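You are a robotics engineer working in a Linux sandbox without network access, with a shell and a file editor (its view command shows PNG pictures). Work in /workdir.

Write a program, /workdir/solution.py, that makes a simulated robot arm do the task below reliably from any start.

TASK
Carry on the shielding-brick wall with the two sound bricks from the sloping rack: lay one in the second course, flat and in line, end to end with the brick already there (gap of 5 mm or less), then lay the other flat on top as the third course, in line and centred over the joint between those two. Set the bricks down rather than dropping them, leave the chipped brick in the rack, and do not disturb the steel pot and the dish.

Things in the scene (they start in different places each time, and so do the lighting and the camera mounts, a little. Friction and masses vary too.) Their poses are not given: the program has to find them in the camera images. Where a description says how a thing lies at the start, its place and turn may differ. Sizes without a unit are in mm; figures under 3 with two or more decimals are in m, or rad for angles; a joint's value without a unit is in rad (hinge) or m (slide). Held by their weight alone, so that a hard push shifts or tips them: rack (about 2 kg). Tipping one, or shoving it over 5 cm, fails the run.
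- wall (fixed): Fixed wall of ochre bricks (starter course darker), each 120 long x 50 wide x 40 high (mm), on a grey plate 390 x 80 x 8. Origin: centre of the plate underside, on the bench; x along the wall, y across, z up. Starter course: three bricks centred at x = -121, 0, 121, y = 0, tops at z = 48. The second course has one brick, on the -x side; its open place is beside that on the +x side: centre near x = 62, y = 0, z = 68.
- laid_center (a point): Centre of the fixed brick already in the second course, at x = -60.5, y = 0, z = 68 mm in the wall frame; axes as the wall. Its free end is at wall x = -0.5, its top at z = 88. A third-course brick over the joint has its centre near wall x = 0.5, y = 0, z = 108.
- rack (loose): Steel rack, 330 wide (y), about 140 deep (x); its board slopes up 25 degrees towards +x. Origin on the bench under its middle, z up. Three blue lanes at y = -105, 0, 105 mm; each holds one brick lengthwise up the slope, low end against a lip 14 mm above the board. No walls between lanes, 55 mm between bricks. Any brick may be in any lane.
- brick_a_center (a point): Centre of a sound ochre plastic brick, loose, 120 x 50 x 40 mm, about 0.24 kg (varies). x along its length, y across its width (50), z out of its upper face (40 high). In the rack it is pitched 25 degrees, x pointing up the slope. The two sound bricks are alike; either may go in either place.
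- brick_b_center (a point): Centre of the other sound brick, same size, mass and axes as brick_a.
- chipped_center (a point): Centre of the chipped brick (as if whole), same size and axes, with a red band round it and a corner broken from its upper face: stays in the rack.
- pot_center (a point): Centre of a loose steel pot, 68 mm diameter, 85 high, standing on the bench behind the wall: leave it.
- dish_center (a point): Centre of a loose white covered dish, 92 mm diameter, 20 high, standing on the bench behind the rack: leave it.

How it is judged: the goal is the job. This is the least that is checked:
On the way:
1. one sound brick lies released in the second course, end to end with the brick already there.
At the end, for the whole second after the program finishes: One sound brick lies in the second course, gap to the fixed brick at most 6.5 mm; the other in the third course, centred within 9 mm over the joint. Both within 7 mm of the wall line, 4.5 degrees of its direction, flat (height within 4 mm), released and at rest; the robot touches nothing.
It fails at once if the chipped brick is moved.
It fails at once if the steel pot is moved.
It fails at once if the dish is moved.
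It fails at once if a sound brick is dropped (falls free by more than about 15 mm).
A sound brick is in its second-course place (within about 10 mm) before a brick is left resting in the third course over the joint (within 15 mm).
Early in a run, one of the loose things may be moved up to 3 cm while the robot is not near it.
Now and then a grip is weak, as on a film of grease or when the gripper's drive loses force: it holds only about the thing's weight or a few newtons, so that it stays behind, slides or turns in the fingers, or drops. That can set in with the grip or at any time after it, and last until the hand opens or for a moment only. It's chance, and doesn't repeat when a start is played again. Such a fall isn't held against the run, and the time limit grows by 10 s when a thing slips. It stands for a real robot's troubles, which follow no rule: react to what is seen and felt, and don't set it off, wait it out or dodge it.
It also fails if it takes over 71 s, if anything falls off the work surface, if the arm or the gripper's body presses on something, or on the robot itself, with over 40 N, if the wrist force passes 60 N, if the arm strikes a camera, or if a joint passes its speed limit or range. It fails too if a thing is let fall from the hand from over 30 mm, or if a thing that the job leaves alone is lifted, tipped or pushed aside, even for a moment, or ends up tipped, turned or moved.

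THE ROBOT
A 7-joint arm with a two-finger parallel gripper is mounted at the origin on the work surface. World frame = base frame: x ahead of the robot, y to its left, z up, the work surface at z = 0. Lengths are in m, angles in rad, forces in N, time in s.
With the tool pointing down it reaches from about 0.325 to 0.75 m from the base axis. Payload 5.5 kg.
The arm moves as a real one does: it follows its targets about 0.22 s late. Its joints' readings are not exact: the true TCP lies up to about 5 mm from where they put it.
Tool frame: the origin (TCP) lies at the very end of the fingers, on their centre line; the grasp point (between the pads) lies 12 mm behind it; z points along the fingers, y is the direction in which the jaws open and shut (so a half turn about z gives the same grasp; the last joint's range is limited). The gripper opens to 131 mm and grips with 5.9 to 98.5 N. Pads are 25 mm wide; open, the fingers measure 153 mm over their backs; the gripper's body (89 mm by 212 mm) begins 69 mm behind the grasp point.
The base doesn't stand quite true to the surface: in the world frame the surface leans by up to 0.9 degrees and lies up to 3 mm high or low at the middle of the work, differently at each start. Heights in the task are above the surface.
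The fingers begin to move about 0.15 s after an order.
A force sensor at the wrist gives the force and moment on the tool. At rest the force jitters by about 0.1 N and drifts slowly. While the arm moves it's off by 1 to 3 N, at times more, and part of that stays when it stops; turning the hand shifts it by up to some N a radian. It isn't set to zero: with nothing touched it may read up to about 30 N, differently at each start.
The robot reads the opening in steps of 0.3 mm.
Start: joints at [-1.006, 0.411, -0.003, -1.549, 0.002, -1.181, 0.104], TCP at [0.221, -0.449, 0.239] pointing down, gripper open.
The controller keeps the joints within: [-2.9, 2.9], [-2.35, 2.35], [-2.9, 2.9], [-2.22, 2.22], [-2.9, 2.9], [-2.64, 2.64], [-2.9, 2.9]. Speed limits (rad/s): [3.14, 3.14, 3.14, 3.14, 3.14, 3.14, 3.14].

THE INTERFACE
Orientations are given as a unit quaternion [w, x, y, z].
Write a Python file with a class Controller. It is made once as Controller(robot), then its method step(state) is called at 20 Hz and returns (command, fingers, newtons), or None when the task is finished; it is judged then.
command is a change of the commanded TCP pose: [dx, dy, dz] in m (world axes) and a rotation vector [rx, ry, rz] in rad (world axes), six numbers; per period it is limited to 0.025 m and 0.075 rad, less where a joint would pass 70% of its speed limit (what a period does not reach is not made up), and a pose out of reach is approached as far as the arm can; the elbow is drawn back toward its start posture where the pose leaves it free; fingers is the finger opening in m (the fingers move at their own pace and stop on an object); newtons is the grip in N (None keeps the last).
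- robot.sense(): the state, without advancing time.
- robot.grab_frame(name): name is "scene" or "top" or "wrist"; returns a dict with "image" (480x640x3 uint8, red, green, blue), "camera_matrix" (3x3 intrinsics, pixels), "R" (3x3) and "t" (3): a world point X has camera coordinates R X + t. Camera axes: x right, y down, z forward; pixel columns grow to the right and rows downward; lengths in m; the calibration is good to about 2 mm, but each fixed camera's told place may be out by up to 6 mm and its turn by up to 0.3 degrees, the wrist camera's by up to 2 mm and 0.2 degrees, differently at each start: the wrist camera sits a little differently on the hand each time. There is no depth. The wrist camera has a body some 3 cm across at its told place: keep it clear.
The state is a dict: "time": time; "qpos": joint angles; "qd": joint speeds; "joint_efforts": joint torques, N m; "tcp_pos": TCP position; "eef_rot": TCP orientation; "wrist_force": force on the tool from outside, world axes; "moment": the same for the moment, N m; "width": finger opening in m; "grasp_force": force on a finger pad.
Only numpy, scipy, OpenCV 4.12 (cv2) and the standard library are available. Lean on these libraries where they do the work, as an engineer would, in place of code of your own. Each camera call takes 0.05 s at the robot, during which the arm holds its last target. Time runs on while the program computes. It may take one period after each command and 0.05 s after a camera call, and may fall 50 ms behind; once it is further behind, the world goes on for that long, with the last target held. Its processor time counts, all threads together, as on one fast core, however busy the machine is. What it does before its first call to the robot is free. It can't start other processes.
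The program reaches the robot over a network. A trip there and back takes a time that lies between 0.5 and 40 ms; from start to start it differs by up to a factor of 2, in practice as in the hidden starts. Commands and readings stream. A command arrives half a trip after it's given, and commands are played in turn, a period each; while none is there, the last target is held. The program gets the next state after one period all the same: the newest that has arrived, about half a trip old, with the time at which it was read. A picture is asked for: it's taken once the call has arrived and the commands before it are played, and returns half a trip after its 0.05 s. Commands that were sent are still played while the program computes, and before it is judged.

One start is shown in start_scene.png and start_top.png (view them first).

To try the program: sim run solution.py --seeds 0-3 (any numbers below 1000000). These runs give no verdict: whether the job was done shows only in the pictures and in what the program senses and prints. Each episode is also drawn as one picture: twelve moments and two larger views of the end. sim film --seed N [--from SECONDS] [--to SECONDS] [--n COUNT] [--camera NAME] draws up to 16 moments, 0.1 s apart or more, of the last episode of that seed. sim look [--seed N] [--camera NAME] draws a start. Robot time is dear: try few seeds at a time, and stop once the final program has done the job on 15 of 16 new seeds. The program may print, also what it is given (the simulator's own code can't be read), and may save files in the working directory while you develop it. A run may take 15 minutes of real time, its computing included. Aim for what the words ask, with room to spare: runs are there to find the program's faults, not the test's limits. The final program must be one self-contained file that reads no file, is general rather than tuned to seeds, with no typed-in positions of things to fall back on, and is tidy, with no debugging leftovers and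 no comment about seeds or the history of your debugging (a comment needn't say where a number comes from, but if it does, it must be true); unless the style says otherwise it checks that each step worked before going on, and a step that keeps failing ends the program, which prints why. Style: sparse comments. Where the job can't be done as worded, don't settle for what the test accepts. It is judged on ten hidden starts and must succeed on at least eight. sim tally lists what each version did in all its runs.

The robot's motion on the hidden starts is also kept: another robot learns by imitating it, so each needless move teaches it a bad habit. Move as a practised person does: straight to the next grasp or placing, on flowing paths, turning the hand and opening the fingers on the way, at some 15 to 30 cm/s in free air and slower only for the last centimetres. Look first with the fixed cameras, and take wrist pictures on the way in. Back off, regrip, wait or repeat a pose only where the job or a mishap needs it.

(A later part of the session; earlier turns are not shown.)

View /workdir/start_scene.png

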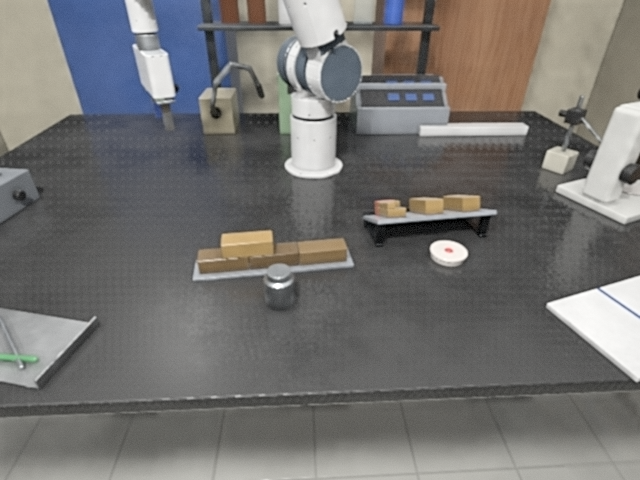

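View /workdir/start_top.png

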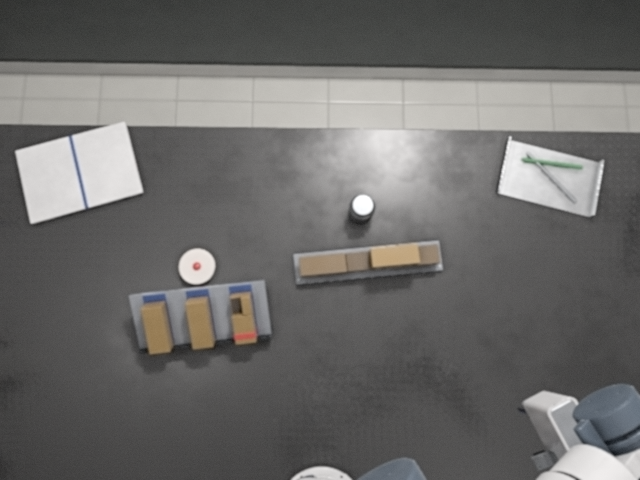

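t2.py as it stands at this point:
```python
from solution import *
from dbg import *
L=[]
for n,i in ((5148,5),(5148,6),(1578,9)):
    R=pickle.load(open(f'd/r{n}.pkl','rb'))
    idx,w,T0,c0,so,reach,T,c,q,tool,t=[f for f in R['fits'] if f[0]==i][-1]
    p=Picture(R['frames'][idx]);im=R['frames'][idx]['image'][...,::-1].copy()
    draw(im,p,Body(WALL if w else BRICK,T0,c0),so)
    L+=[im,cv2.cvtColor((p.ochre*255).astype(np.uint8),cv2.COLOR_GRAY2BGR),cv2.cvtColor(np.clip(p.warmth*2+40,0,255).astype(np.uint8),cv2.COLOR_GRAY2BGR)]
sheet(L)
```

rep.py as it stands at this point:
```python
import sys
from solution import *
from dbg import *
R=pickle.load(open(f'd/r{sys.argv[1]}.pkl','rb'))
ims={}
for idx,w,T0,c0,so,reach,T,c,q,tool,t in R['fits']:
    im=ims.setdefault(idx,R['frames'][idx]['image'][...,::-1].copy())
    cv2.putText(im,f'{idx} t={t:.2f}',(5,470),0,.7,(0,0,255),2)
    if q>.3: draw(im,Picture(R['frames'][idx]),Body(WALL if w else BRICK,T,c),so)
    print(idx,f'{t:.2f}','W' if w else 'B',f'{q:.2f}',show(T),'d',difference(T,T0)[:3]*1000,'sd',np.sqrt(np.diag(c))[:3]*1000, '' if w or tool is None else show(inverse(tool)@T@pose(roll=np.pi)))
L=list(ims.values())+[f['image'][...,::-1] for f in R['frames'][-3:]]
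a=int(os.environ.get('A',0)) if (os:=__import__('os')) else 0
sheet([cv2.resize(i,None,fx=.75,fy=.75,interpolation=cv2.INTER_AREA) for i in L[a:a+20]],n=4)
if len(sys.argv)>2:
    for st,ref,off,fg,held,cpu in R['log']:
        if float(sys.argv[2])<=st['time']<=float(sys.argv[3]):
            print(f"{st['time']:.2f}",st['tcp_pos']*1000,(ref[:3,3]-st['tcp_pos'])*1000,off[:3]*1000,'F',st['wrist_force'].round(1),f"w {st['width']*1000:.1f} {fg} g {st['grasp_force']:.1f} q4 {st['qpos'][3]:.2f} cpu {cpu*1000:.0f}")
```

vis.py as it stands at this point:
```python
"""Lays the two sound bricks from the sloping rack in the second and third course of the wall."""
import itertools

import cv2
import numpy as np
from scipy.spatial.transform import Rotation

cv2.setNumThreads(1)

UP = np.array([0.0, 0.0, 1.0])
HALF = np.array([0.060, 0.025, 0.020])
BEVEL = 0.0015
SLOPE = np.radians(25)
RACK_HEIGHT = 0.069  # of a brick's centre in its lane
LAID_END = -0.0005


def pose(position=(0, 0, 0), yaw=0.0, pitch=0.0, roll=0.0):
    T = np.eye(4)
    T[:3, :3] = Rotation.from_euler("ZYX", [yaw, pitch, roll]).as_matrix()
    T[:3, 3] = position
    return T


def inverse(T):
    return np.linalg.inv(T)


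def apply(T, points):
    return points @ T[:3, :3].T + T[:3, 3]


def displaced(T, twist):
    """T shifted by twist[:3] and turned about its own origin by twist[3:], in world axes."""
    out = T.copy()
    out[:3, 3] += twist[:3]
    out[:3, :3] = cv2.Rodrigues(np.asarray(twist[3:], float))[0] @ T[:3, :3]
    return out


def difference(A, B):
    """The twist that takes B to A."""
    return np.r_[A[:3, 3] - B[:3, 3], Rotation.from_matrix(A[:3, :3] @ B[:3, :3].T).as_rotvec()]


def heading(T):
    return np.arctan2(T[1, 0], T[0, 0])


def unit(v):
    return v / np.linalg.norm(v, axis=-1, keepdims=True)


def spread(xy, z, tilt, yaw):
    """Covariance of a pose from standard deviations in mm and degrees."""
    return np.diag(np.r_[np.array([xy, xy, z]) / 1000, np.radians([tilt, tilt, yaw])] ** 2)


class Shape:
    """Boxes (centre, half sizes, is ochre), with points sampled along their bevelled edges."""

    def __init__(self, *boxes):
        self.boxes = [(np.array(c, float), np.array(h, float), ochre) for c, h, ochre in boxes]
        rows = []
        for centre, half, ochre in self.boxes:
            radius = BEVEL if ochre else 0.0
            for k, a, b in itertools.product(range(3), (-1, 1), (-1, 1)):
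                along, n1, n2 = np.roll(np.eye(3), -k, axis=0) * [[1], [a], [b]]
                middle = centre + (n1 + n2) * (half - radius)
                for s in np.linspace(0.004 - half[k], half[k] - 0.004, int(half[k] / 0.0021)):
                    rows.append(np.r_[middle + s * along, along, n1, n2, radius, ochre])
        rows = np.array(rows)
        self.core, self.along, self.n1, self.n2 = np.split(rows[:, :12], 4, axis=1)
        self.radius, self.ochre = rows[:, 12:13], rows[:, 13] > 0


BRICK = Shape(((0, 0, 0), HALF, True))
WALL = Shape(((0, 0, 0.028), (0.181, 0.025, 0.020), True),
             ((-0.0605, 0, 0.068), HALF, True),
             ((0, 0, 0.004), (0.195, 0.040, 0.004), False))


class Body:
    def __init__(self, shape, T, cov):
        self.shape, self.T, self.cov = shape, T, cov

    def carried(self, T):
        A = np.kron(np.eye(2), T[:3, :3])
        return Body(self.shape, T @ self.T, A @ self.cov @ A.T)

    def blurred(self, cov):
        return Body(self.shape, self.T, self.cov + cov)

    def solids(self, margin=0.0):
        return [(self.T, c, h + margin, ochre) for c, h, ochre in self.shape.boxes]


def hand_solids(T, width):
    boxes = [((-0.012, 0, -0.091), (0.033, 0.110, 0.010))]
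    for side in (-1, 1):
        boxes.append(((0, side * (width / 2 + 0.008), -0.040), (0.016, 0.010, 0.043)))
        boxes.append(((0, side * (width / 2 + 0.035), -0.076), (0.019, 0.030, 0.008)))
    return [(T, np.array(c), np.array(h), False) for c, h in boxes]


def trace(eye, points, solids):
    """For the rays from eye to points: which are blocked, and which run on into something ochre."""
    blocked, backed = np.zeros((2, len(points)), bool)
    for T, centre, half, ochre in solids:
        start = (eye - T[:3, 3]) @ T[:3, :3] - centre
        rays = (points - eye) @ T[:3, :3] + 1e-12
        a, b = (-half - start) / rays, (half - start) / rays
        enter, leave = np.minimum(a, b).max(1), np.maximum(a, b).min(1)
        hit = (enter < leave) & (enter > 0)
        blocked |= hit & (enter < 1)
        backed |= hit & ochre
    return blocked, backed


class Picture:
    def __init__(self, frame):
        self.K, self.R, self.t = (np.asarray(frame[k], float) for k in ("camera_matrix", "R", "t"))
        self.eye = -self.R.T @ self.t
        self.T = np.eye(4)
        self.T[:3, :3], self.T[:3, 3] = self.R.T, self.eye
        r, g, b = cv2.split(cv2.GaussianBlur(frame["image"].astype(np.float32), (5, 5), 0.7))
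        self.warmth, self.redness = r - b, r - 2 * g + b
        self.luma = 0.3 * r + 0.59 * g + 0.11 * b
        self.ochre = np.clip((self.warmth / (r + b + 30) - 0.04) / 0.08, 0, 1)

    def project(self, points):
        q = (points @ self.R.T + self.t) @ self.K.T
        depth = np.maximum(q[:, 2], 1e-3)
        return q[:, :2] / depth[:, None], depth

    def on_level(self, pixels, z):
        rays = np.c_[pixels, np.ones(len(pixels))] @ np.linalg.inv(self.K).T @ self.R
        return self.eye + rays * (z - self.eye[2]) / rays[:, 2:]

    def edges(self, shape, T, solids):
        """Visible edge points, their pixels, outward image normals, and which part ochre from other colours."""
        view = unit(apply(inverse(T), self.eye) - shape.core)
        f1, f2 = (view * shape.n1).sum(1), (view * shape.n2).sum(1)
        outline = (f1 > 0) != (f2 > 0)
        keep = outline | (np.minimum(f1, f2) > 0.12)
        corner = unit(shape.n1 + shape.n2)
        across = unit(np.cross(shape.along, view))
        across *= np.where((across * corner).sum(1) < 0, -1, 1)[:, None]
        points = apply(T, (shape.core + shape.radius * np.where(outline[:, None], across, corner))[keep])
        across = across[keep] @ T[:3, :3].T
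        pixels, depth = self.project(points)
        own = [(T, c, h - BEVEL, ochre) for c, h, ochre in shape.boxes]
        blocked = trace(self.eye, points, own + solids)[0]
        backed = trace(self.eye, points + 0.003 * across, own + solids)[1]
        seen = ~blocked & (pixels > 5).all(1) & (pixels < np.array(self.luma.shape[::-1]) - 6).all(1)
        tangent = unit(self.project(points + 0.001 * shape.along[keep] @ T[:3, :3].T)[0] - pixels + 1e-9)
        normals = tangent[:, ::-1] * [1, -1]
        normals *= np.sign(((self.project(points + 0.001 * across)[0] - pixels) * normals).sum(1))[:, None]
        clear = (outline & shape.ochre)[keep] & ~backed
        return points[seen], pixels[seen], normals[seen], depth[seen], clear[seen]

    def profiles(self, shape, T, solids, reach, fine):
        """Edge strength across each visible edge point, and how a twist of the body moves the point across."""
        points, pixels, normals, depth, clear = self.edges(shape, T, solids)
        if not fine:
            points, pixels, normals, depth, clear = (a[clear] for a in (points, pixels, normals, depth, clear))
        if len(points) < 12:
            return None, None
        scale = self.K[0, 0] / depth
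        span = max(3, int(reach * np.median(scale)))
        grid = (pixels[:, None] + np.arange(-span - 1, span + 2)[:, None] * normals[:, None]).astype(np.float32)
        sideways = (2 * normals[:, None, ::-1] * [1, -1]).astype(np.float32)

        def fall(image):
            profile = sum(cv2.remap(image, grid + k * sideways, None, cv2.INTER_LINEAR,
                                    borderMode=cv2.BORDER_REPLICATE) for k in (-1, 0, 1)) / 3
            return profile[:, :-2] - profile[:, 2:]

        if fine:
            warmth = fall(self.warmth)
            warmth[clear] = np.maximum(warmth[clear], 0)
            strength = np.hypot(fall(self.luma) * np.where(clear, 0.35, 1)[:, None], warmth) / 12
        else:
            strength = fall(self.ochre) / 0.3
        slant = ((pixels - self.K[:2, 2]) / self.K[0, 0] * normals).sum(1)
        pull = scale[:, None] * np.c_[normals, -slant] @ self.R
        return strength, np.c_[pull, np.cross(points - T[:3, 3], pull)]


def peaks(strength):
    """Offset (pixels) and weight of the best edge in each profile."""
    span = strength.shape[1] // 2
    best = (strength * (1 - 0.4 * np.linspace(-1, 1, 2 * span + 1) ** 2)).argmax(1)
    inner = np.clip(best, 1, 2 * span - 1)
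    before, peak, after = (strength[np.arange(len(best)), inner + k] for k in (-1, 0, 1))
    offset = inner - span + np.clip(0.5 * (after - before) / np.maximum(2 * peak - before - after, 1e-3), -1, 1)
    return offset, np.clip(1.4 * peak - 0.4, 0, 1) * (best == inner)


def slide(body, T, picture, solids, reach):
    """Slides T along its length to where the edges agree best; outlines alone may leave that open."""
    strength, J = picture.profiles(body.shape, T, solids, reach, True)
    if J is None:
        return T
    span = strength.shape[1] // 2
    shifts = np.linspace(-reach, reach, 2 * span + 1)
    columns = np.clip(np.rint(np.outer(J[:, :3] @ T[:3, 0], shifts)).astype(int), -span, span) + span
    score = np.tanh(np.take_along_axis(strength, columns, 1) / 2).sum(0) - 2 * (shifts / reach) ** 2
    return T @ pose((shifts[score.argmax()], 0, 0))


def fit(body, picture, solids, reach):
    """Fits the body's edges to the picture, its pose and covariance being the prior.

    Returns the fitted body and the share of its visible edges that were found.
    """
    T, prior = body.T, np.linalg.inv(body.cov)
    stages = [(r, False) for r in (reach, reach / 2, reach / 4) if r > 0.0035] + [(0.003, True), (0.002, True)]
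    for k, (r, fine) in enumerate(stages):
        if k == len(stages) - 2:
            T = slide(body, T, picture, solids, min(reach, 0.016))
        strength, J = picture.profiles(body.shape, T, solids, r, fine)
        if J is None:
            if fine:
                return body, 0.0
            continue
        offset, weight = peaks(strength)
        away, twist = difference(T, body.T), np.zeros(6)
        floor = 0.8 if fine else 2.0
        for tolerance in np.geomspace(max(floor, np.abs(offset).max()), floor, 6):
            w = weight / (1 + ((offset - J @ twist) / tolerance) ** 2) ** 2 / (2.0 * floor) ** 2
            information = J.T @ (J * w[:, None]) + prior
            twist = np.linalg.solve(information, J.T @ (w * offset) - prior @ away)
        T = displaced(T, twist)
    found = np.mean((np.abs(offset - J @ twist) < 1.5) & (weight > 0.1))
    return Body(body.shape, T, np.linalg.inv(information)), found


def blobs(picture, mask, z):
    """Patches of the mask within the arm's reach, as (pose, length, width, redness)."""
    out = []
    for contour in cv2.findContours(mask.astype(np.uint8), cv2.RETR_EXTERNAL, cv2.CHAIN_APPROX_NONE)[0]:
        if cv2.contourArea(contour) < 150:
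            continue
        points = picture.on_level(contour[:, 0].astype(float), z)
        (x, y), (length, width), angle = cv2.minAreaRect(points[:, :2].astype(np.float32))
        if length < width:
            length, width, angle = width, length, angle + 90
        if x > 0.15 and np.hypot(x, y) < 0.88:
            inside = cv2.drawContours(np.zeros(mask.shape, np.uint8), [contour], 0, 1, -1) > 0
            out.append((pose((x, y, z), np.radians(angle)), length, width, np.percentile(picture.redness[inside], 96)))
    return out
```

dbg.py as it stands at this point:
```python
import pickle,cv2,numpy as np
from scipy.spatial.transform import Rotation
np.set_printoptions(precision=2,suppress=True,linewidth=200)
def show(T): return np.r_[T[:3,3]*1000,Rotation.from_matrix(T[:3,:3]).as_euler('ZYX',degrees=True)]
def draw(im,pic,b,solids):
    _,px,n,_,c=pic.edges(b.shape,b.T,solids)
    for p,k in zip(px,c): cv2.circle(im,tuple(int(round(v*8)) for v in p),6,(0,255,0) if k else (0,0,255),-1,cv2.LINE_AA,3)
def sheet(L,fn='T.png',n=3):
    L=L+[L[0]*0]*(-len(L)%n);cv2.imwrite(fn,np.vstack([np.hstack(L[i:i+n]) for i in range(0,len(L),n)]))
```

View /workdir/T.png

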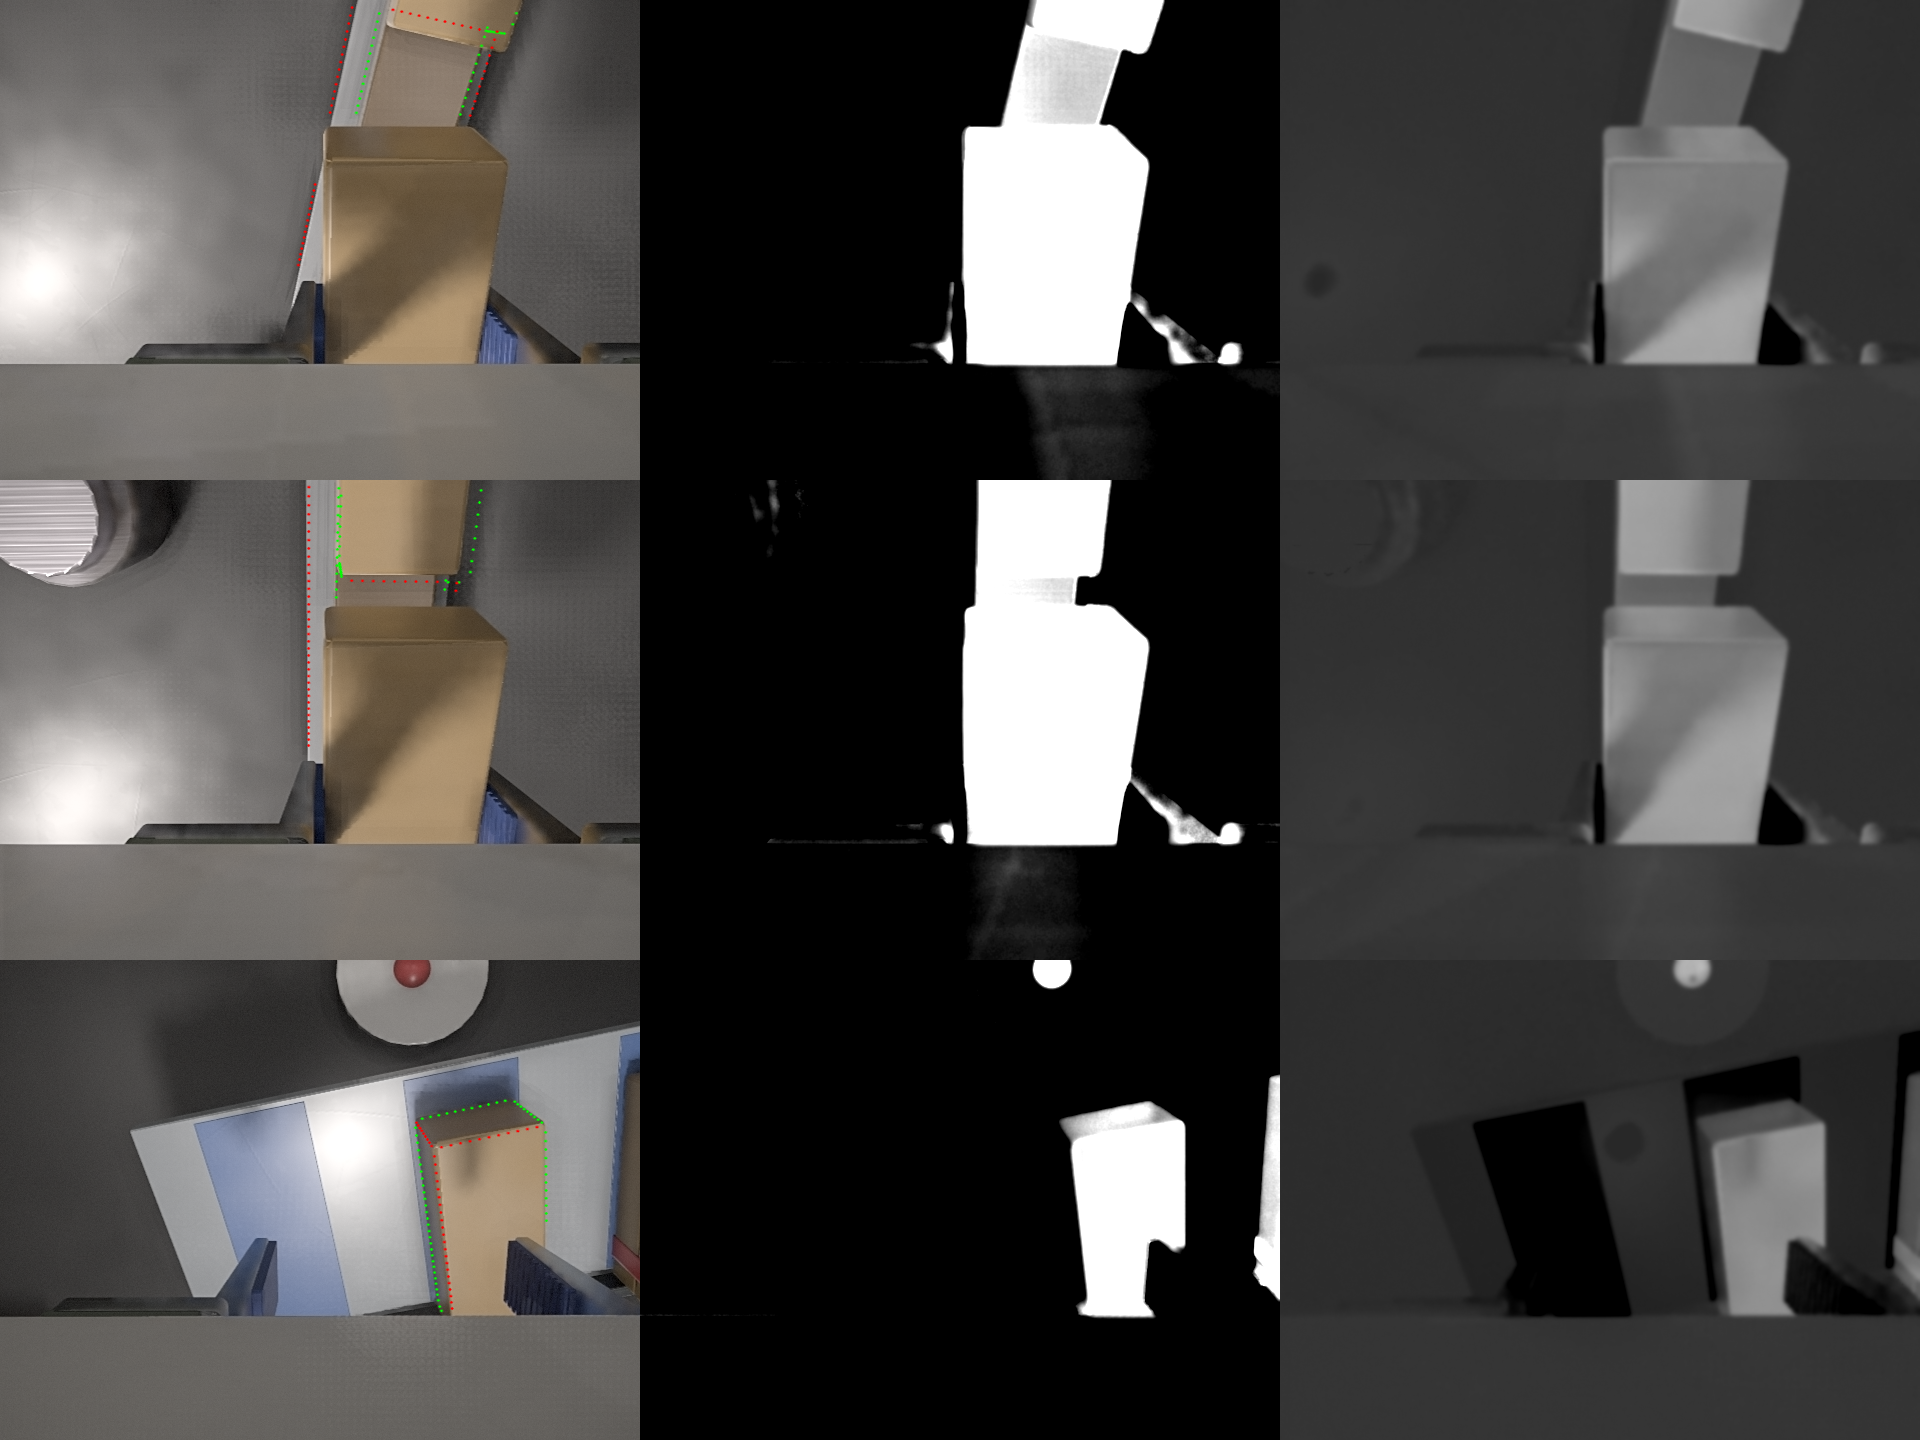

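```bash
cd /workdir; python3 - <<'E'
s=open('vis.py').read()
a=s.index("def slide(");b=s.index("def blobs(")
s=s[:a]+'''def slide(shape, T, picture, solids, reach):
    """Slides T along its length to where the edges agree best; outlines alone may leave that open."""
    strength, J = picture.profiles(shape, T, solids, reach, True)
    if J is None:
        return T
    span = strength.shape[1] // 2
    shifts = np.linspace(-reach, reach, 2 * span + 1)
    columns = np.clip(np.rint(np.outer(J[:, :3] @ T[:3, 0], shifts)).astype(int), -span, span) + span
    score = np.tanh(np.take_along_axis(strength, columns, 1) / 2).sum(0) - 2 * (shifts / reach) ** 2
    return T @ pose((shifts[score.argmax()], 0, 0))


def fit(body, picture, solids, reach):
    """Fits the body's edges to the picture, its pose and covariance being the prior.

    Ochre outlines draw it in from up to reach away, then all edges refine it.
    Returns the fitted body and the share of its visible edges that were found.
    """
    T, prior = body.T, np.linalg.inv(body.cov)
    rough = [(r, False, 2.5) for r in (reach, reach / 2) if r > 0.006]
    for r, fine, floor in rough + [(0.005, True, 2.0), (0.003, True, 0.8), (0.002, True, 0.8)]:
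        if r == 0.005 and rough:
            T = slide(body.shape, T, picture, solids, min(reach, 0.02))
        strength, J = picture.profiles(body.shape, T, solids, r, fine)
        if J is None:
            if fine:
                return body, 0.0
            continue
        offset, weight = peaks(strength)
        away, twist = difference(T, body.T), np.zeros(6)
        for tolerance in np.geomspace(max(floor, np.abs(offset).max()), floor, 6):
            w = weight / (1 + ((offset - J @ twist) / tolerance) ** 2) ** 2 / ((2 if fine else 5) * floor) ** 2
            information = J.T @ (J * w[:, None]) + prior
            twist = np.linalg.solve(information, J.T @ (w * offset) - prior @ away)
        T = displaced(T, twist)
    found = np.mean((np.abs(offset - J @ twist) < 1.5) & (weight > 0.1))
    return Body(body.shape, T, np.linalg.inv(information)), found


'''+s[b:]
s=s.replace('''        backed = trace(self.eye, points + 0.003 * across, own + solids)[1]
''','''        backed = trace(self.eye, points + 0.003 * across, own + solids)[1]
        at_joint = trace(self.eye, points + 0.009 * across, [s for s in solids if s[3]])[0] & ~outline[keep]
''').replace("depth[seen], clear[seen]","depth[seen], clear[seen], at_joint[seen]")
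s=s.replace("points, pixels, normals, depth, clear = self.edges","points, pixels, normals, depth, clear, at_joint = self.edges")
s=s.replace('''            warmth = fall(self.warmth)
            warmth[clear] = np.maximum(warmth[clear], 0)
            strength = np.hypot(fall(self.luma) * np.where(clear, 0.35, 1)[:, None], warmth) / 12
''','''            luma, warmth = fall(self.luma), fall(self.warmth)
            luma[clear] *= 0.35
            luma[at_joint] = np.maximum(luma[at_joint], 0)
            warmth[clear | at_joint] = np.maximum(warmth[clear | at_joint], 0)
            strength = np.hypot(luma, warmth) / 12
''')
s=s.replace('''        """Visible edge points, their pixels, outward image normals, and which part ochre from other colours."""''','''        """Visible edge points with their pixels, outward image normals and depths.

        Two masks follow: edges between ochre and another colour, and edges that fall away into a joint.
        """''')
open('vis.py','w').write(s)
E
sed -i 's/_,px,n,_,c=pic/_,px,n,_,c,_=pic/' dbg.py
cat > bench.py <<'E'
from vis import *
from dbg import *
import glob,time
rng=np.random.default_rng(0)
for fn in sorted(glob.glob('d/r*.pkl')):
    R=pickle.load(open(fn,'rb'))
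    W=[f for f in R['fits'] if f[1] and f[9] is not None][:3]
    P=[Picture(R['frames'][f[0]]) for f in W]
    T0=W[0][2];ref=W[2][6].copy()
    if '5148' in fn: ref[2,3]-=11;ref[2,3]=-.006;ref[1,3]-=.002
    out=[]
    for k in range(12):
        T=displaced(ref,np.r_[rng.uniform(-.013,.013,2),rng.uniform(-.007,.007),rng.normal(0,.006,3)]) if k else T0
        b=Body(WALL,T,W[0][3]);row=[]
        for f,p in zip(W,P):
            c,q=fit(b,p,f[4],.02)
            if q>.6:b=c.blurred(spread(2,1.5,.1,.15))
            row+=[*(difference(b.T,ref)[:3]@ref[:3,:3]*1000),q]
        out.append(row)
    out=np.array(out);print(fn,'med',np.median(out,0),'\n     dev',np.abs(out-np.median(out,0)).max(0))
    B=[f for f in R['fits'] if not f[1] and f[5]==.045]
    for f in B:
        p=Picture(R['frames'][f[0]]);o=[]
        for k in range(12):
            T=displaced(f[6],np.r_[rng.uniform(-.03,.03,2),rng.uniform(-.005,.005),0,0,rng.normal(0,.06)])
            c,q=fit(Body(BRICK,T,f[3]),p,f[4],.045);o.append([np.linalg.norm(difference(c.T,f[6])[:3])*1000,q])
        o=np.array(o);print('     brick err',np.sort(o[:,0])[[6,-2,-1]],'q',o[o[:,0].argsort(),1][[6,-2,-1]])
    f=[f for f in R['fits'] if not f[1] and f[5]==.006][0];p=Picture(R['frames'][f[0]]);o=[]
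    for dx in(-3,0,3):
        c,q=fit(Body(BRICK,f[2]@pose((dx/1000,0,0)),f[3]),p,f[4],.008);o.append([(inverse(ref)@c.T)[0,3]*1000-59.5,q])
    print('     gap prior',round((inverse(ref)@f[2])[0,3]*1000-59.5,2),np.ravel(o))
E
OPENBLAS_NUM_THREADS=1 python3 bench.py
```

```text
d/r1578.pkl med [-2.8   0.28 -0.38  0.72 -0.08  0.23 -0.58  1.   -0.18 -0.01  0.05  0.99] 
     dev [13.   11.99  4.29  0.47  1.14  0.08  0.88  0.02  1.17  0.04  0.28  0.01]
     brick err [0.58 0.88 0.98] q [0.97 0.95 0.95]
     brick err [6.43 7.27 8.21] q [0.4  0.41 0.4 ]
     brick err [ 0.8  32.91 33.01] q [0.96 0.6  0.59]
     gap prior 2.15 [2.72 0.91 2.61 0.87 1.3  0.91]
d/r1937.pkl med [ 2.    0.59 -0.06  0.99  2.04  0.27  0.13  1.    1.99 -0.05  0.41  1.  ] 
     dev [15.18  0.49  3.06  0.04  9.84  0.32  2.77  0.17  9.8   0.21  2.26  0.02]
     brick err [0.14 0.18 0.19] q [0.95 0.95 0.95]
     brick err [1.16 1.78 2.06] q [0.88 0.88 0.88]
     gap prior 3.13 [2.52 0.93 2.58 0.93 2.64 0.89]
d/r230.pkl med [-0.01  0.82 -0.49  0.89 -0.01  0.25 -0.51  1.   -0.02  0.08 -0.04  1.  ] 
     dev [0.05 0.42 3.23 0.1  0.04 0.16 2.33 0.   0.04 0.15 2.   0.  ]
     brick err [0.27 0.35 0.39] q [0.95 0.96 0.96]
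     brick err [0.32 0.75 0.79] q [1. 1. 1.]
     gap prior 1.0 [0.36 0.88 0.43 0.87 0.49 0.87]
d/r4171.pkl med [-0.74  0.04 -1.33  0.68  0.22  0.28 -1.23  0.88  0.03  0.01  0.1   0.97] 
     dev [11.3  10.57  7.28  0.24  1.09  0.15  4.73  0.06  0.5   0.09  0.65  0.01]
     brick err [0.16 0.2  0.21] q [0.95 0.95 0.96]
     brick err [ 3.05 14.06 33.45] q [0.95 0.44 0.41]
     gap prior 2.08 [ 2.32  0.85 -1.34  0.8  -1.45  0.8 ]
d/r4303.pkl med [-2.7   0.39  0.58  0.8  -0.24  0.18 -0.47  0.95 -0.13  0.   -0.18  1.  ] 
     dev [9.03 0.28 1.5  0.04 0.82 0.11 0.44 0.05 0.79 0.05 0.2  0.01]
     brick err [1.38 2.2  2.8 ] q [0.93 0.96 0.96]
     brick err [4.72 7.52 7.75] q [0.79 0.79 0.79]
     brick err [0.71 1.04 1.09] q [0.99 0.99 0.99]
     gap prior 1.69 [1.75 0.93 1.52 0.94 1.3  0.96]
d/r5148.pkl med [ 4.97 -0.39 -1.1   0.75  4.82 -0.83 -1.27  0.78  4.33 -0.75 -1.06  0.96] 
     dev [17.75  3.27  8.3   0.17 17.6   2.83  8.81  0.22 17.07  0.35  7.2   0.23]
     brick err [0.23 0.7  0.77] q [1. 1. 1.]
     brick err [1.15 1.66 2.05] q [1. 1. 1.]
     gap prior 5.03 [6.15 0.88 5.06 1.   2.06 0.97]
d/r5362.pkl med [-2.63  1.08 -0.6   0.84  1.86  0.4  -0.42  0.71  2.   -0.02  0.04  0.89] 
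     dev [14.06  9.95  3.15  0.52 17.07  0.2   1.89  0.12 17.42  0.16  1.42  0.06]
     brick err [0.25 0.48 0.51] q [1.   1.   0.99]
     brick err [0.39 1.05 1.12] q [0.9 0.9 0.9]
     gap prior 1.81 [3.37 0.85 1.43 0.96 1.33 0.96]
d/r9500.pkl med [ 1.11  0.46 -1.09  0.91  1.    0.14 -0.75  0.86  0.18 -0.01 -0.15  0.95] 
     dev [0.91 0.26 4.09 0.09 1.39 0.13 2.5  0.04 1.31 0.1  1.39 0.06]
     brick err [2.18 2.74 2.88] q [0.96 0.96 0.91]
     brick err [ 1.05  5.5  20.59] q [1.   0.93 0.81]
     gap prior 2.01 [1.33 1.   1.18 0.96 1.04 0.94]
```

```bash
cd /workdir; python3 - <<'E'
s=open('vis.py').read()
s=s.replace('''0.04) / 0.08, 0, 1)
''','''0.04) / 0.08, 0, 1)
        self.free = np.ones(r.shape, np.uint8)

    def hide(self, solids):
        """Rules out the pixels of things in the foreground, whose edges would mislead a fit."""
        for T, centre, half, _ in solids:
            pixels = self.project(apply(T, centre + CORNERS * half))[0]
            cv2.fillConvexPoly(self.free, cv2.convexHull(pixels.astype(np.int32)), 0)
''')
s=s.replace("BEVEL = 0.0015","CORNERS = np.array(list(itertools.product((-1, 1), repeat=3)))\nBEVEL = 0.0015")
s=s.replace('''        slant = (''','''        strength *= cv2.remap(self.free, grid, None, cv2.INTER_NEAREST)[:, 1:-1]
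        slant = (''')
s=s.replace("for r in (reach, reach / 2) if","for r in (reach, reach * 0.7, reach * 0.4) if")
open('vis.py','w').write(s)
s=open('bench.py').read()
s=s.replace("    T0=W","    for f,p in zip(W,P): p.hide(f[4][:6])\n    T0=W").replace("p=Picture(R['frames'][f[0]]);o=[]","p=Picture(R['frames'][f[0]]);p.hide(f[4][:5]);o=[]")
open('bench.py','w').write(s)
E
OPENBLAS_NUM_THREADS=1 python3 bench.py
```

```text
d/r1578.pkl med [-2.8   0.23 -0.4   0.71 -0.1   0.24 -0.59  1.   -0.19 -0.01  0.04  0.99] 
     dev [13.   12.04  4.31  0.48  1.16  0.09  0.87  0.02  1.18  0.04  0.27  0.01]
     brick err [0.83 0.97 0.97] q [0.95 0.95 0.95]
     brick err [ 2.9   7.28 15.76] q [0.63 0.41 0.42]
     brick err [0.76 1.22 1.7 ] q [0.96 0.96 0.96]
     gap prior 2.15 [2.72 0.91 2.61 0.87 1.3  0.91]
d/r1937.pkl med [ 2.88  0.59 -0.02  0.98  2.9   0.27  0.15  1.    2.88 -0.04  0.43  1.  ] 
     dev [16.07  0.49  3.08  0.03 10.93  0.31  2.72  0.17 10.93  0.15  2.24  0.03]
     brick err [0.17 0.32 0.42] q [0.95 0.95 0.95]
     brick err [1.06 1.76 2.05] q [0.88 0.88 0.88]
     gap prior 3.13 [2.52 0.93 2.58 0.93 2.64 0.89]
d/r230.pkl med [-0.01  0.81 -0.45  0.87 -0.01  0.25 -0.48  1.   -0.01  0.08 -0.03  1.  ] 
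     dev [0.05 0.42 3.24 0.12 0.05 0.15 2.35 0.01 0.04 0.14 2.   0.  ]
     brick err [0.38 0.46 0.53] q [0.96 0.96 0.97]
     brick err [0.33 0.79 0.8 ] q [1. 1. 1.]
     gap prior 1.0 [0.36 0.88 0.43 0.87 0.49 0.87]
d/r4171.pkl med [-0.74  0.04 -0.94  0.65  0.22  0.29 -1.25  0.87 -0.13  0.02  0.07  0.97] 
     dev [11.22 10.57  6.89  0.19  1.09  0.16  4.74  0.06  0.49  0.08  0.66  0.01]
     brick err [0.16 0.2  0.21] q [0.95 0.95 0.96]
     brick err [ 3.45 15.04 23.61] q [0.96 0.45 0.38]
     gap prior 2.08 [ 2.32  0.85 -1.34  0.8  -1.45  0.8 ]
d/r4303.pkl med [-2.8   0.39  0.57  0.81 -0.25  0.18 -0.4   0.94 -0.13  0.   -0.23  0.99] 
     dev [10.51  0.28  1.5   0.04  2.42  0.11  0.48  0.05  2.16  0.05  0.29  0.01]
     brick err [1.36 2.14 2.81] q [0.96 0.96 0.96]
     brick err [4.69 7.53 7.74] q [0.79 0.79 0.79]
     brick err [0.71 1.05 1.09] q [0.99 0.99 0.99]
     gap prior 1.69 [1.75 0.93 1.52 0.94 1.3  0.96]
d/r5148.pkl med [ 4.97 -0.4  -1.08  0.74  4.82 -0.83 -1.27  0.77  4.33 -0.75 -1.05  0.96] 
     dev [17.75  3.26  8.26  0.18 17.6   2.83  8.79  0.21 17.07  0.34  7.17  0.24]
     brick err [0.23 0.7  0.76] q [1. 1. 1.]
     brick err [1.16 2.05 2.85] q [1.   1.   0.72]
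     gap prior 5.03 [6.15 0.88 5.06 0.97 2.06 0.97]
d/r5362.pkl med [ -2.63   1.03  -0.91   0.84 -14.66   0.42  -0.82   0.73 -14.83  -0.04  -0.09   0.93] 
     dev [14.05 11.93  2.43  0.45 26.08  0.37  1.73  0.09 26.3   0.12  1.1   0.06]
     brick err [0.26 0.49 0.51] q [0.99 0.99 1.  ]
     brick err [0.4  1.08 1.08] q [0.9 0.9 0.9]
     gap prior 1.81 [3.29 0.83 1.43 0.96 1.33 0.96]
d/r9500.pkl med [ 1.14  0.47 -1.2   0.91  1.    0.14 -0.76  0.86  0.18 -0.01 -0.16  0.95] 
     dev [0.85 0.27 3.84 0.07 1.36 0.13 2.51 0.04 1.27 0.1  1.38 0.05]
     brick err [2.17 2.74 3.33] q [0.96 0.96 0.9 ]
     brick err [1.05 3.91 5.24] q [1.   0.71 0.89]
     gap prior 2.01 [1.33 1.   1.18 0.96 1.04 0.94]
```

```bash
cd /workdir; cat > t2.py <<'E'
from vis import *
import vis
from dbg import *
L=[]
for n in (5148,5362):
    R=pickle.load(open(f'd/r{n}.pkl','rb'))
    W=[f for f in R['fits'] if f[1] and f[9] is not None][:3]
    ref=W[2][6].copy()
    if n==5148: ref[2,3]=-.006
    for f in W:
        p=Picture(R['frames'][f[0]]);p.hide(f[4][:6]);im=R['frames'][f[0]]['image'][...,::-1].copy()
        for dx in (-15,-8,0,8,15):
            T=ref@pose((dx/1000,0,0))
            s=slide(WALL,T,p,f[4],.02)
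            c,q=fit(Body(WALL,T,W[0][3]),p,f[4],.02)
            print(n,f[0],dx,round((inverse(ref)@s)[0,3]*1000,1),(inverse(ref)@c.T)[:3,3]*1000,round(q,2),np.sqrt(np.diag(c.cov))[:3]*1000)
        draw(im,p,Body(WALL,ref,0),f[4]);im[p.free==0]//=2;L.append(im)
sheet(L)
E
python3 t2.py
```

View /workdir/T.png

```text
5148 5 -15 -9.9 [-15.02  -0.43  -2.35] 0.57 [0.39 7.01 1.42]
5148 5 -8 3.4 [ 3.07 -0.38 -1.19] 0.75 [0.26 0.64 1.33]
5148 5 0 3.4 [ 3.15 -0.37 -1.22] 0.76 [0.26 0.64 1.33]
5148 5 8 2.9 [ 3.22 -0.37 -1.26] 0.76 [0.26 0.64 1.33]
5148 5 15 3.0 [ 3.29 -0.37 -1.29] 0.76 [0.26 0.64 1.33]
5148 6 -15 -14.5 [-21.78  -0.78  -0.51] 0.56 [0.26 1.67 1.59]
5148 6 -8 2.8 [ 2.97 -0.79 -1.06] 0.78 [0.2  0.86 1.19]
5148 6 0 2.7 [ 3.09 -0.79 -1.13] 0.78 [0.2  0.86 1.18]
5148 6 8 3.1 [ 3.21 -0.79 -1.18] 0.79 [0.21 0.86 1.17]
5148 6 15 17.7 [14.88 -0.71  0.26] 0.72 [0.23 4.1  1.8 ]
5148 7 -15 -12.8 [-15.48  -0.59  -0.48] 0.71 [0.27 6.95 1.04]
5148 7 -8 2.2 [ 2.4  -0.63 -0.75] 0.95 [0.15 0.81 0.82]
5148 7 0 2.2 [ 2.51 -0.63 -0.76] 0.94 [0.15 0.81 0.82]
5148 7 8 8.0 [ 7.56 -0.61 -0.72] 0.98 [0.26 6.99 1.07]
5148 7 15 15.0 [15.   -0.59 -0.28] 0.95 [0.27 7.02 1.22]
5362 5 -15 -15.0 [-14.97   0.94  -0.89] 0.87 [1.33 6.92 1.25]
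5362 5 -8 -8.0 [-7.97  0.93 -0.85] 0.86 [1.34 6.92 1.26]
5362 5 0 -0.0 [ 0.03  0.92 -0.85] 0.85 [1.35 6.92 1.29]
5362 5 8 7.0 [ 8.03  0.92 -0.86] 0.79 [1.36 6.92 1.33]
5362 5 15 13.0 [15.02  0.92 -0.79] 0.62 [1.38 6.92 1.38]
5362 6 -15 -15.5 [-15.24   0.35  -1.82] 0.8 [0.25 0.84 1.14]
5362 6 -8 -15.6 [-15.13   0.35  -1.87] 0.8 [0.25 0.84 1.14]
5362 6 0 -16.2 [-15.02   0.36  -1.92] 0.79 [0.26 0.84 1.12]
5362 6 8 5.9 [ 8.63  0.41 -0.49] 0.7 [0.65 3.47 1.89]
5362 6 15 15.0 [15.02  0.43 -0.5 ] 0.69 [1.29 6.92 1.86]
5362 7 -15 -15.4 [-15.57  -0.05   0.32] 0.96 [0.21 0.81 0.81]
5362 7 -8 -15.5 [-15.46  -0.05   0.3 ] 0.96 [0.21 0.81 0.81]
5362 7 0 -4.9 [-4.98 -0.01  0.11] 0.88 [0.21 0.82 0.88]
5362 7 8 8.0 [7.99 0.02 0.32] 0.86 [1.27 6.92 1.22]
5362 7 15 15.0 [14.99  0.03  0.38] 0.84 [1.27 6.92 1.24]
```

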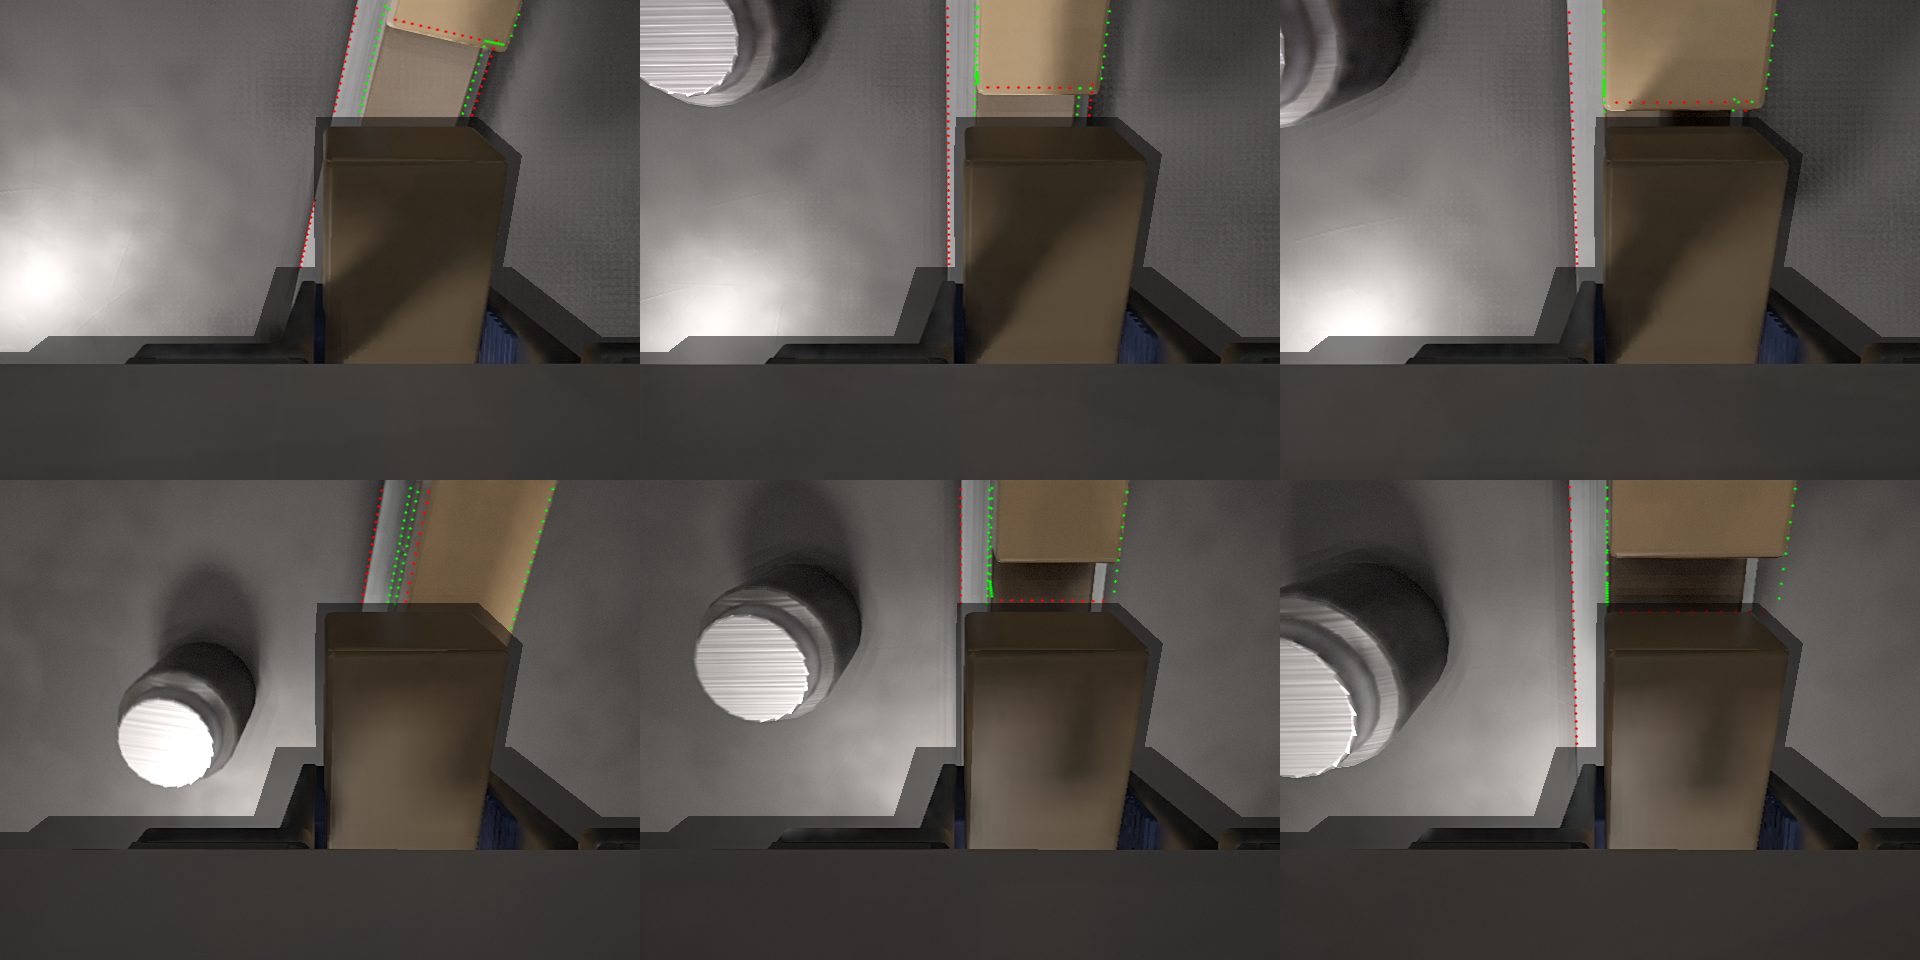

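```bash
cd /workdir; python3 - <<'E'
import pickle,glob,numpy as np,cv2
from dbg import *
R=pickle.load(open('d/r230.pkl','rb'))
for st,*_ in R['log']:
    if 14.9<st['time']<15.9: print(round(st['time'],2),st['wrist_force'],st['moment'],st['width'],st['grasp_force'])
L=[]
for fn in sorted(glob.glob('d/r*.pkl')):
    R=pickle.load(open(fn,'rb'))
    print(fn,sorted({round(l[0]['grasp_force']) for l in R['log'] if l[4] is not None}))
    f=[f for f in R['fits'] if not f[1] and f[5]==.006][0];im=R['frames'][f[0]]['image'][:300,200:600,::-1].copy();cv2.putText(im,fn,(5,20),0,.6,(0,0,255),2);L.append(im)
sheet(L,n=4)
E
```

View /workdir/T.png

```text
14.93 [  1.91 -15.59 -10.7 ] [ 0.08  0.11 -0.12] 0.049959 44.815305133706715
14.97 [  2.11 -15.27 -10.17] [ 0.07  0.1  -0.11] 0.049959 44.81607050945968
15.03 [  2.07 -16.35 -10.4 ] [ 0.07  0.1  -0.1 ] 0.049959 44.81625641652499
15.07 [  2.47 -15.71  -9.9 ] [ 0.06  0.09 -0.1 ] 0.049959 44.81668288568471
15.18 [  2.07 -16.5  -11.27] [-0.03  0.04 -0.07] 0.049959 44.81772288150751
15.23 [  0.93 -15.87 -11.18] [ 0.01  0.13 -0.09] 0.049959 44.81887944002665
15.28 [  1.56 -14.6  -10.82] [ 0.12  0.08 -0.07] 0.049959 44.81822504078082
15.33 [  1.98 -15.54 -10.82] [ 0.14  0.05 -0.06] 0.049959 44.81862061269567
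15.38 [  2.44 -16.08 -10.2 ] [ 0.11  0.05 -0.06] 0.049959 44.81949475537476
15.43 [  0.74 -16.07  -9.6 ] [ 0.07  0.17 -0.08] 0.049959 44.81864399962433
15.48 [  1.26 -16.34  -9.76] [ 0.05  0.11 -0.06] 0.049959 44.818982151846285
15.53 [  1.51 -15.27 -10.15] [ 0.09  0.06 -0.05] 0.049959 44.81936018784836
15.58 [  1.35 -15.19 -10.58] [ 0.19  0.07 -0.05] 0.049959 44.81939329789384
15.63 [  1.91 -14.22 -10.28] [ 0.27  0.   -0.04] 0.049959 31.159223914146423
15.68 [  1.53 -13.01 -11.65] [ 0.42  0.07 -0.06] 0.049686 45.00072419643402
15.78 [  1.4  -15.61 -11.14] [ 0.09  0.11 -0.06] 0.049686 44.99987483024597
15.83 [  1.86 -15.42 -10.47] [ 0.14  0.05 -0.04] 0.049686 45.000160932540894
15.88 [  1.51 -15.26  -9.91] [ 0.14  0.08 -0.04] 0.049686 45.0002646446228
d/r1578.pkl [30]
d/r1937.pkl [45]
d/r230.pkl [31, 45]
d/r4171.pkl [13, 23, 30]
d/r4303.pkl [30]
d/r5148.pkl [30]
d/r5362.pkl [30]
d/r9500.pkl [30]
```

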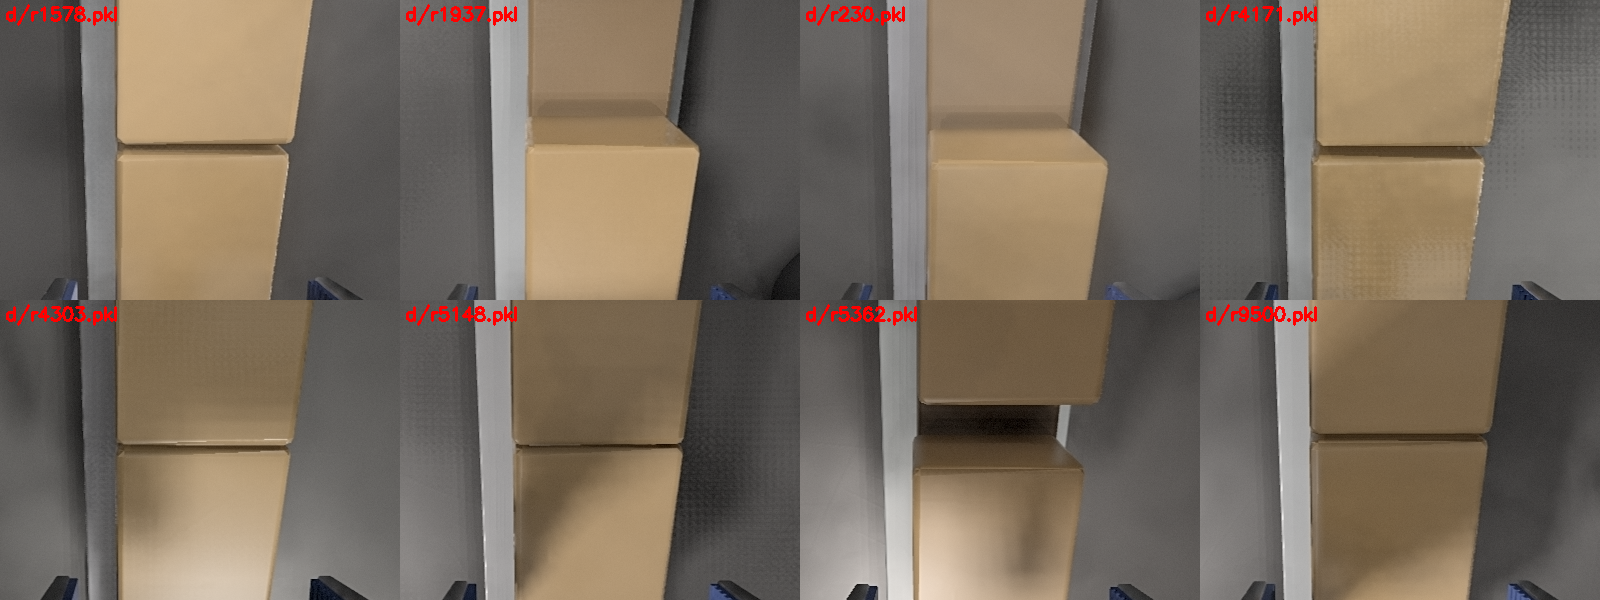

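```bash
cd /workdir; python3 - <<'E'
import pickle,numpy as np
from dbg import *
R=pickle.load(open('d/r4171.pkl','rb'))
ts=[l[0]['time'] for l in R['log'] if l[4] is not None and l[0]['grasp_force']<28];print(ts)
for st,*_ in R['log']:
    if min(abs(st['time']-t) for t in ts)<.2: print(round(st['time'],2),st['tcp_pos'],st['wrist_force'],st['width'],st['grasp_force'])
E
python3 rep.py 4171
```

```text
[12.5667, 12.6167]
12.42 [ 0.6  -0.34  0.06] [-13.03  23.79   3.51] 0.049959 29.946320950984955
12.47 [ 0.6  -0.34  0.06] [-11.54  23.33   2.38] 0.049959 29.933985471725464
12.52 [ 0.6  -0.34  0.06] [-11.34  23.09   1.24] 0.049959 29.937077164649963
12.57 [ 0.6  -0.34  0.06] [-11.24  23.16   1.04] 0.049959 22.65794187784195
12.62 [ 0.6  -0.34  0.06] [-10.28  22.44   2.07] 0.049959 12.710275501012802
12.67 [ 0.6  -0.34  0.06] [-10.45  22.39   0.7 ] 0.049959 29.999294579029083
12.72 [ 0.6  -0.34  0.06] [-9.12 23.64 -1.84] 0.049959 29.997914135456085
12.77 [ 0.59 -0.34  0.07] [-11.55  23.24  -2.16] 0.049959 29.999406337738037
Traceback (most recent call last):
  File "/workdir/rep.py", line 9, in <module>
    if q>.3: draw(im,Picture(R['frames'][idx]),Body(WALL if w else BRICK,T,c),so)
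             ~~~~^^^^^^^^^^^^^^^^^^^^^^^^^^^^^^^^^^^^^^^^^^^^^^^^^^^^^^^^^^^^^^^^
  File "/workdir/dbg.py", line 6, in draw
    _,px,n,_,c,_=pic.edges(b.shape,b.T,solids)
    ^^^^^^^^^^^^
ValueError: not enough values to unpack (expected 6, got 5)
```

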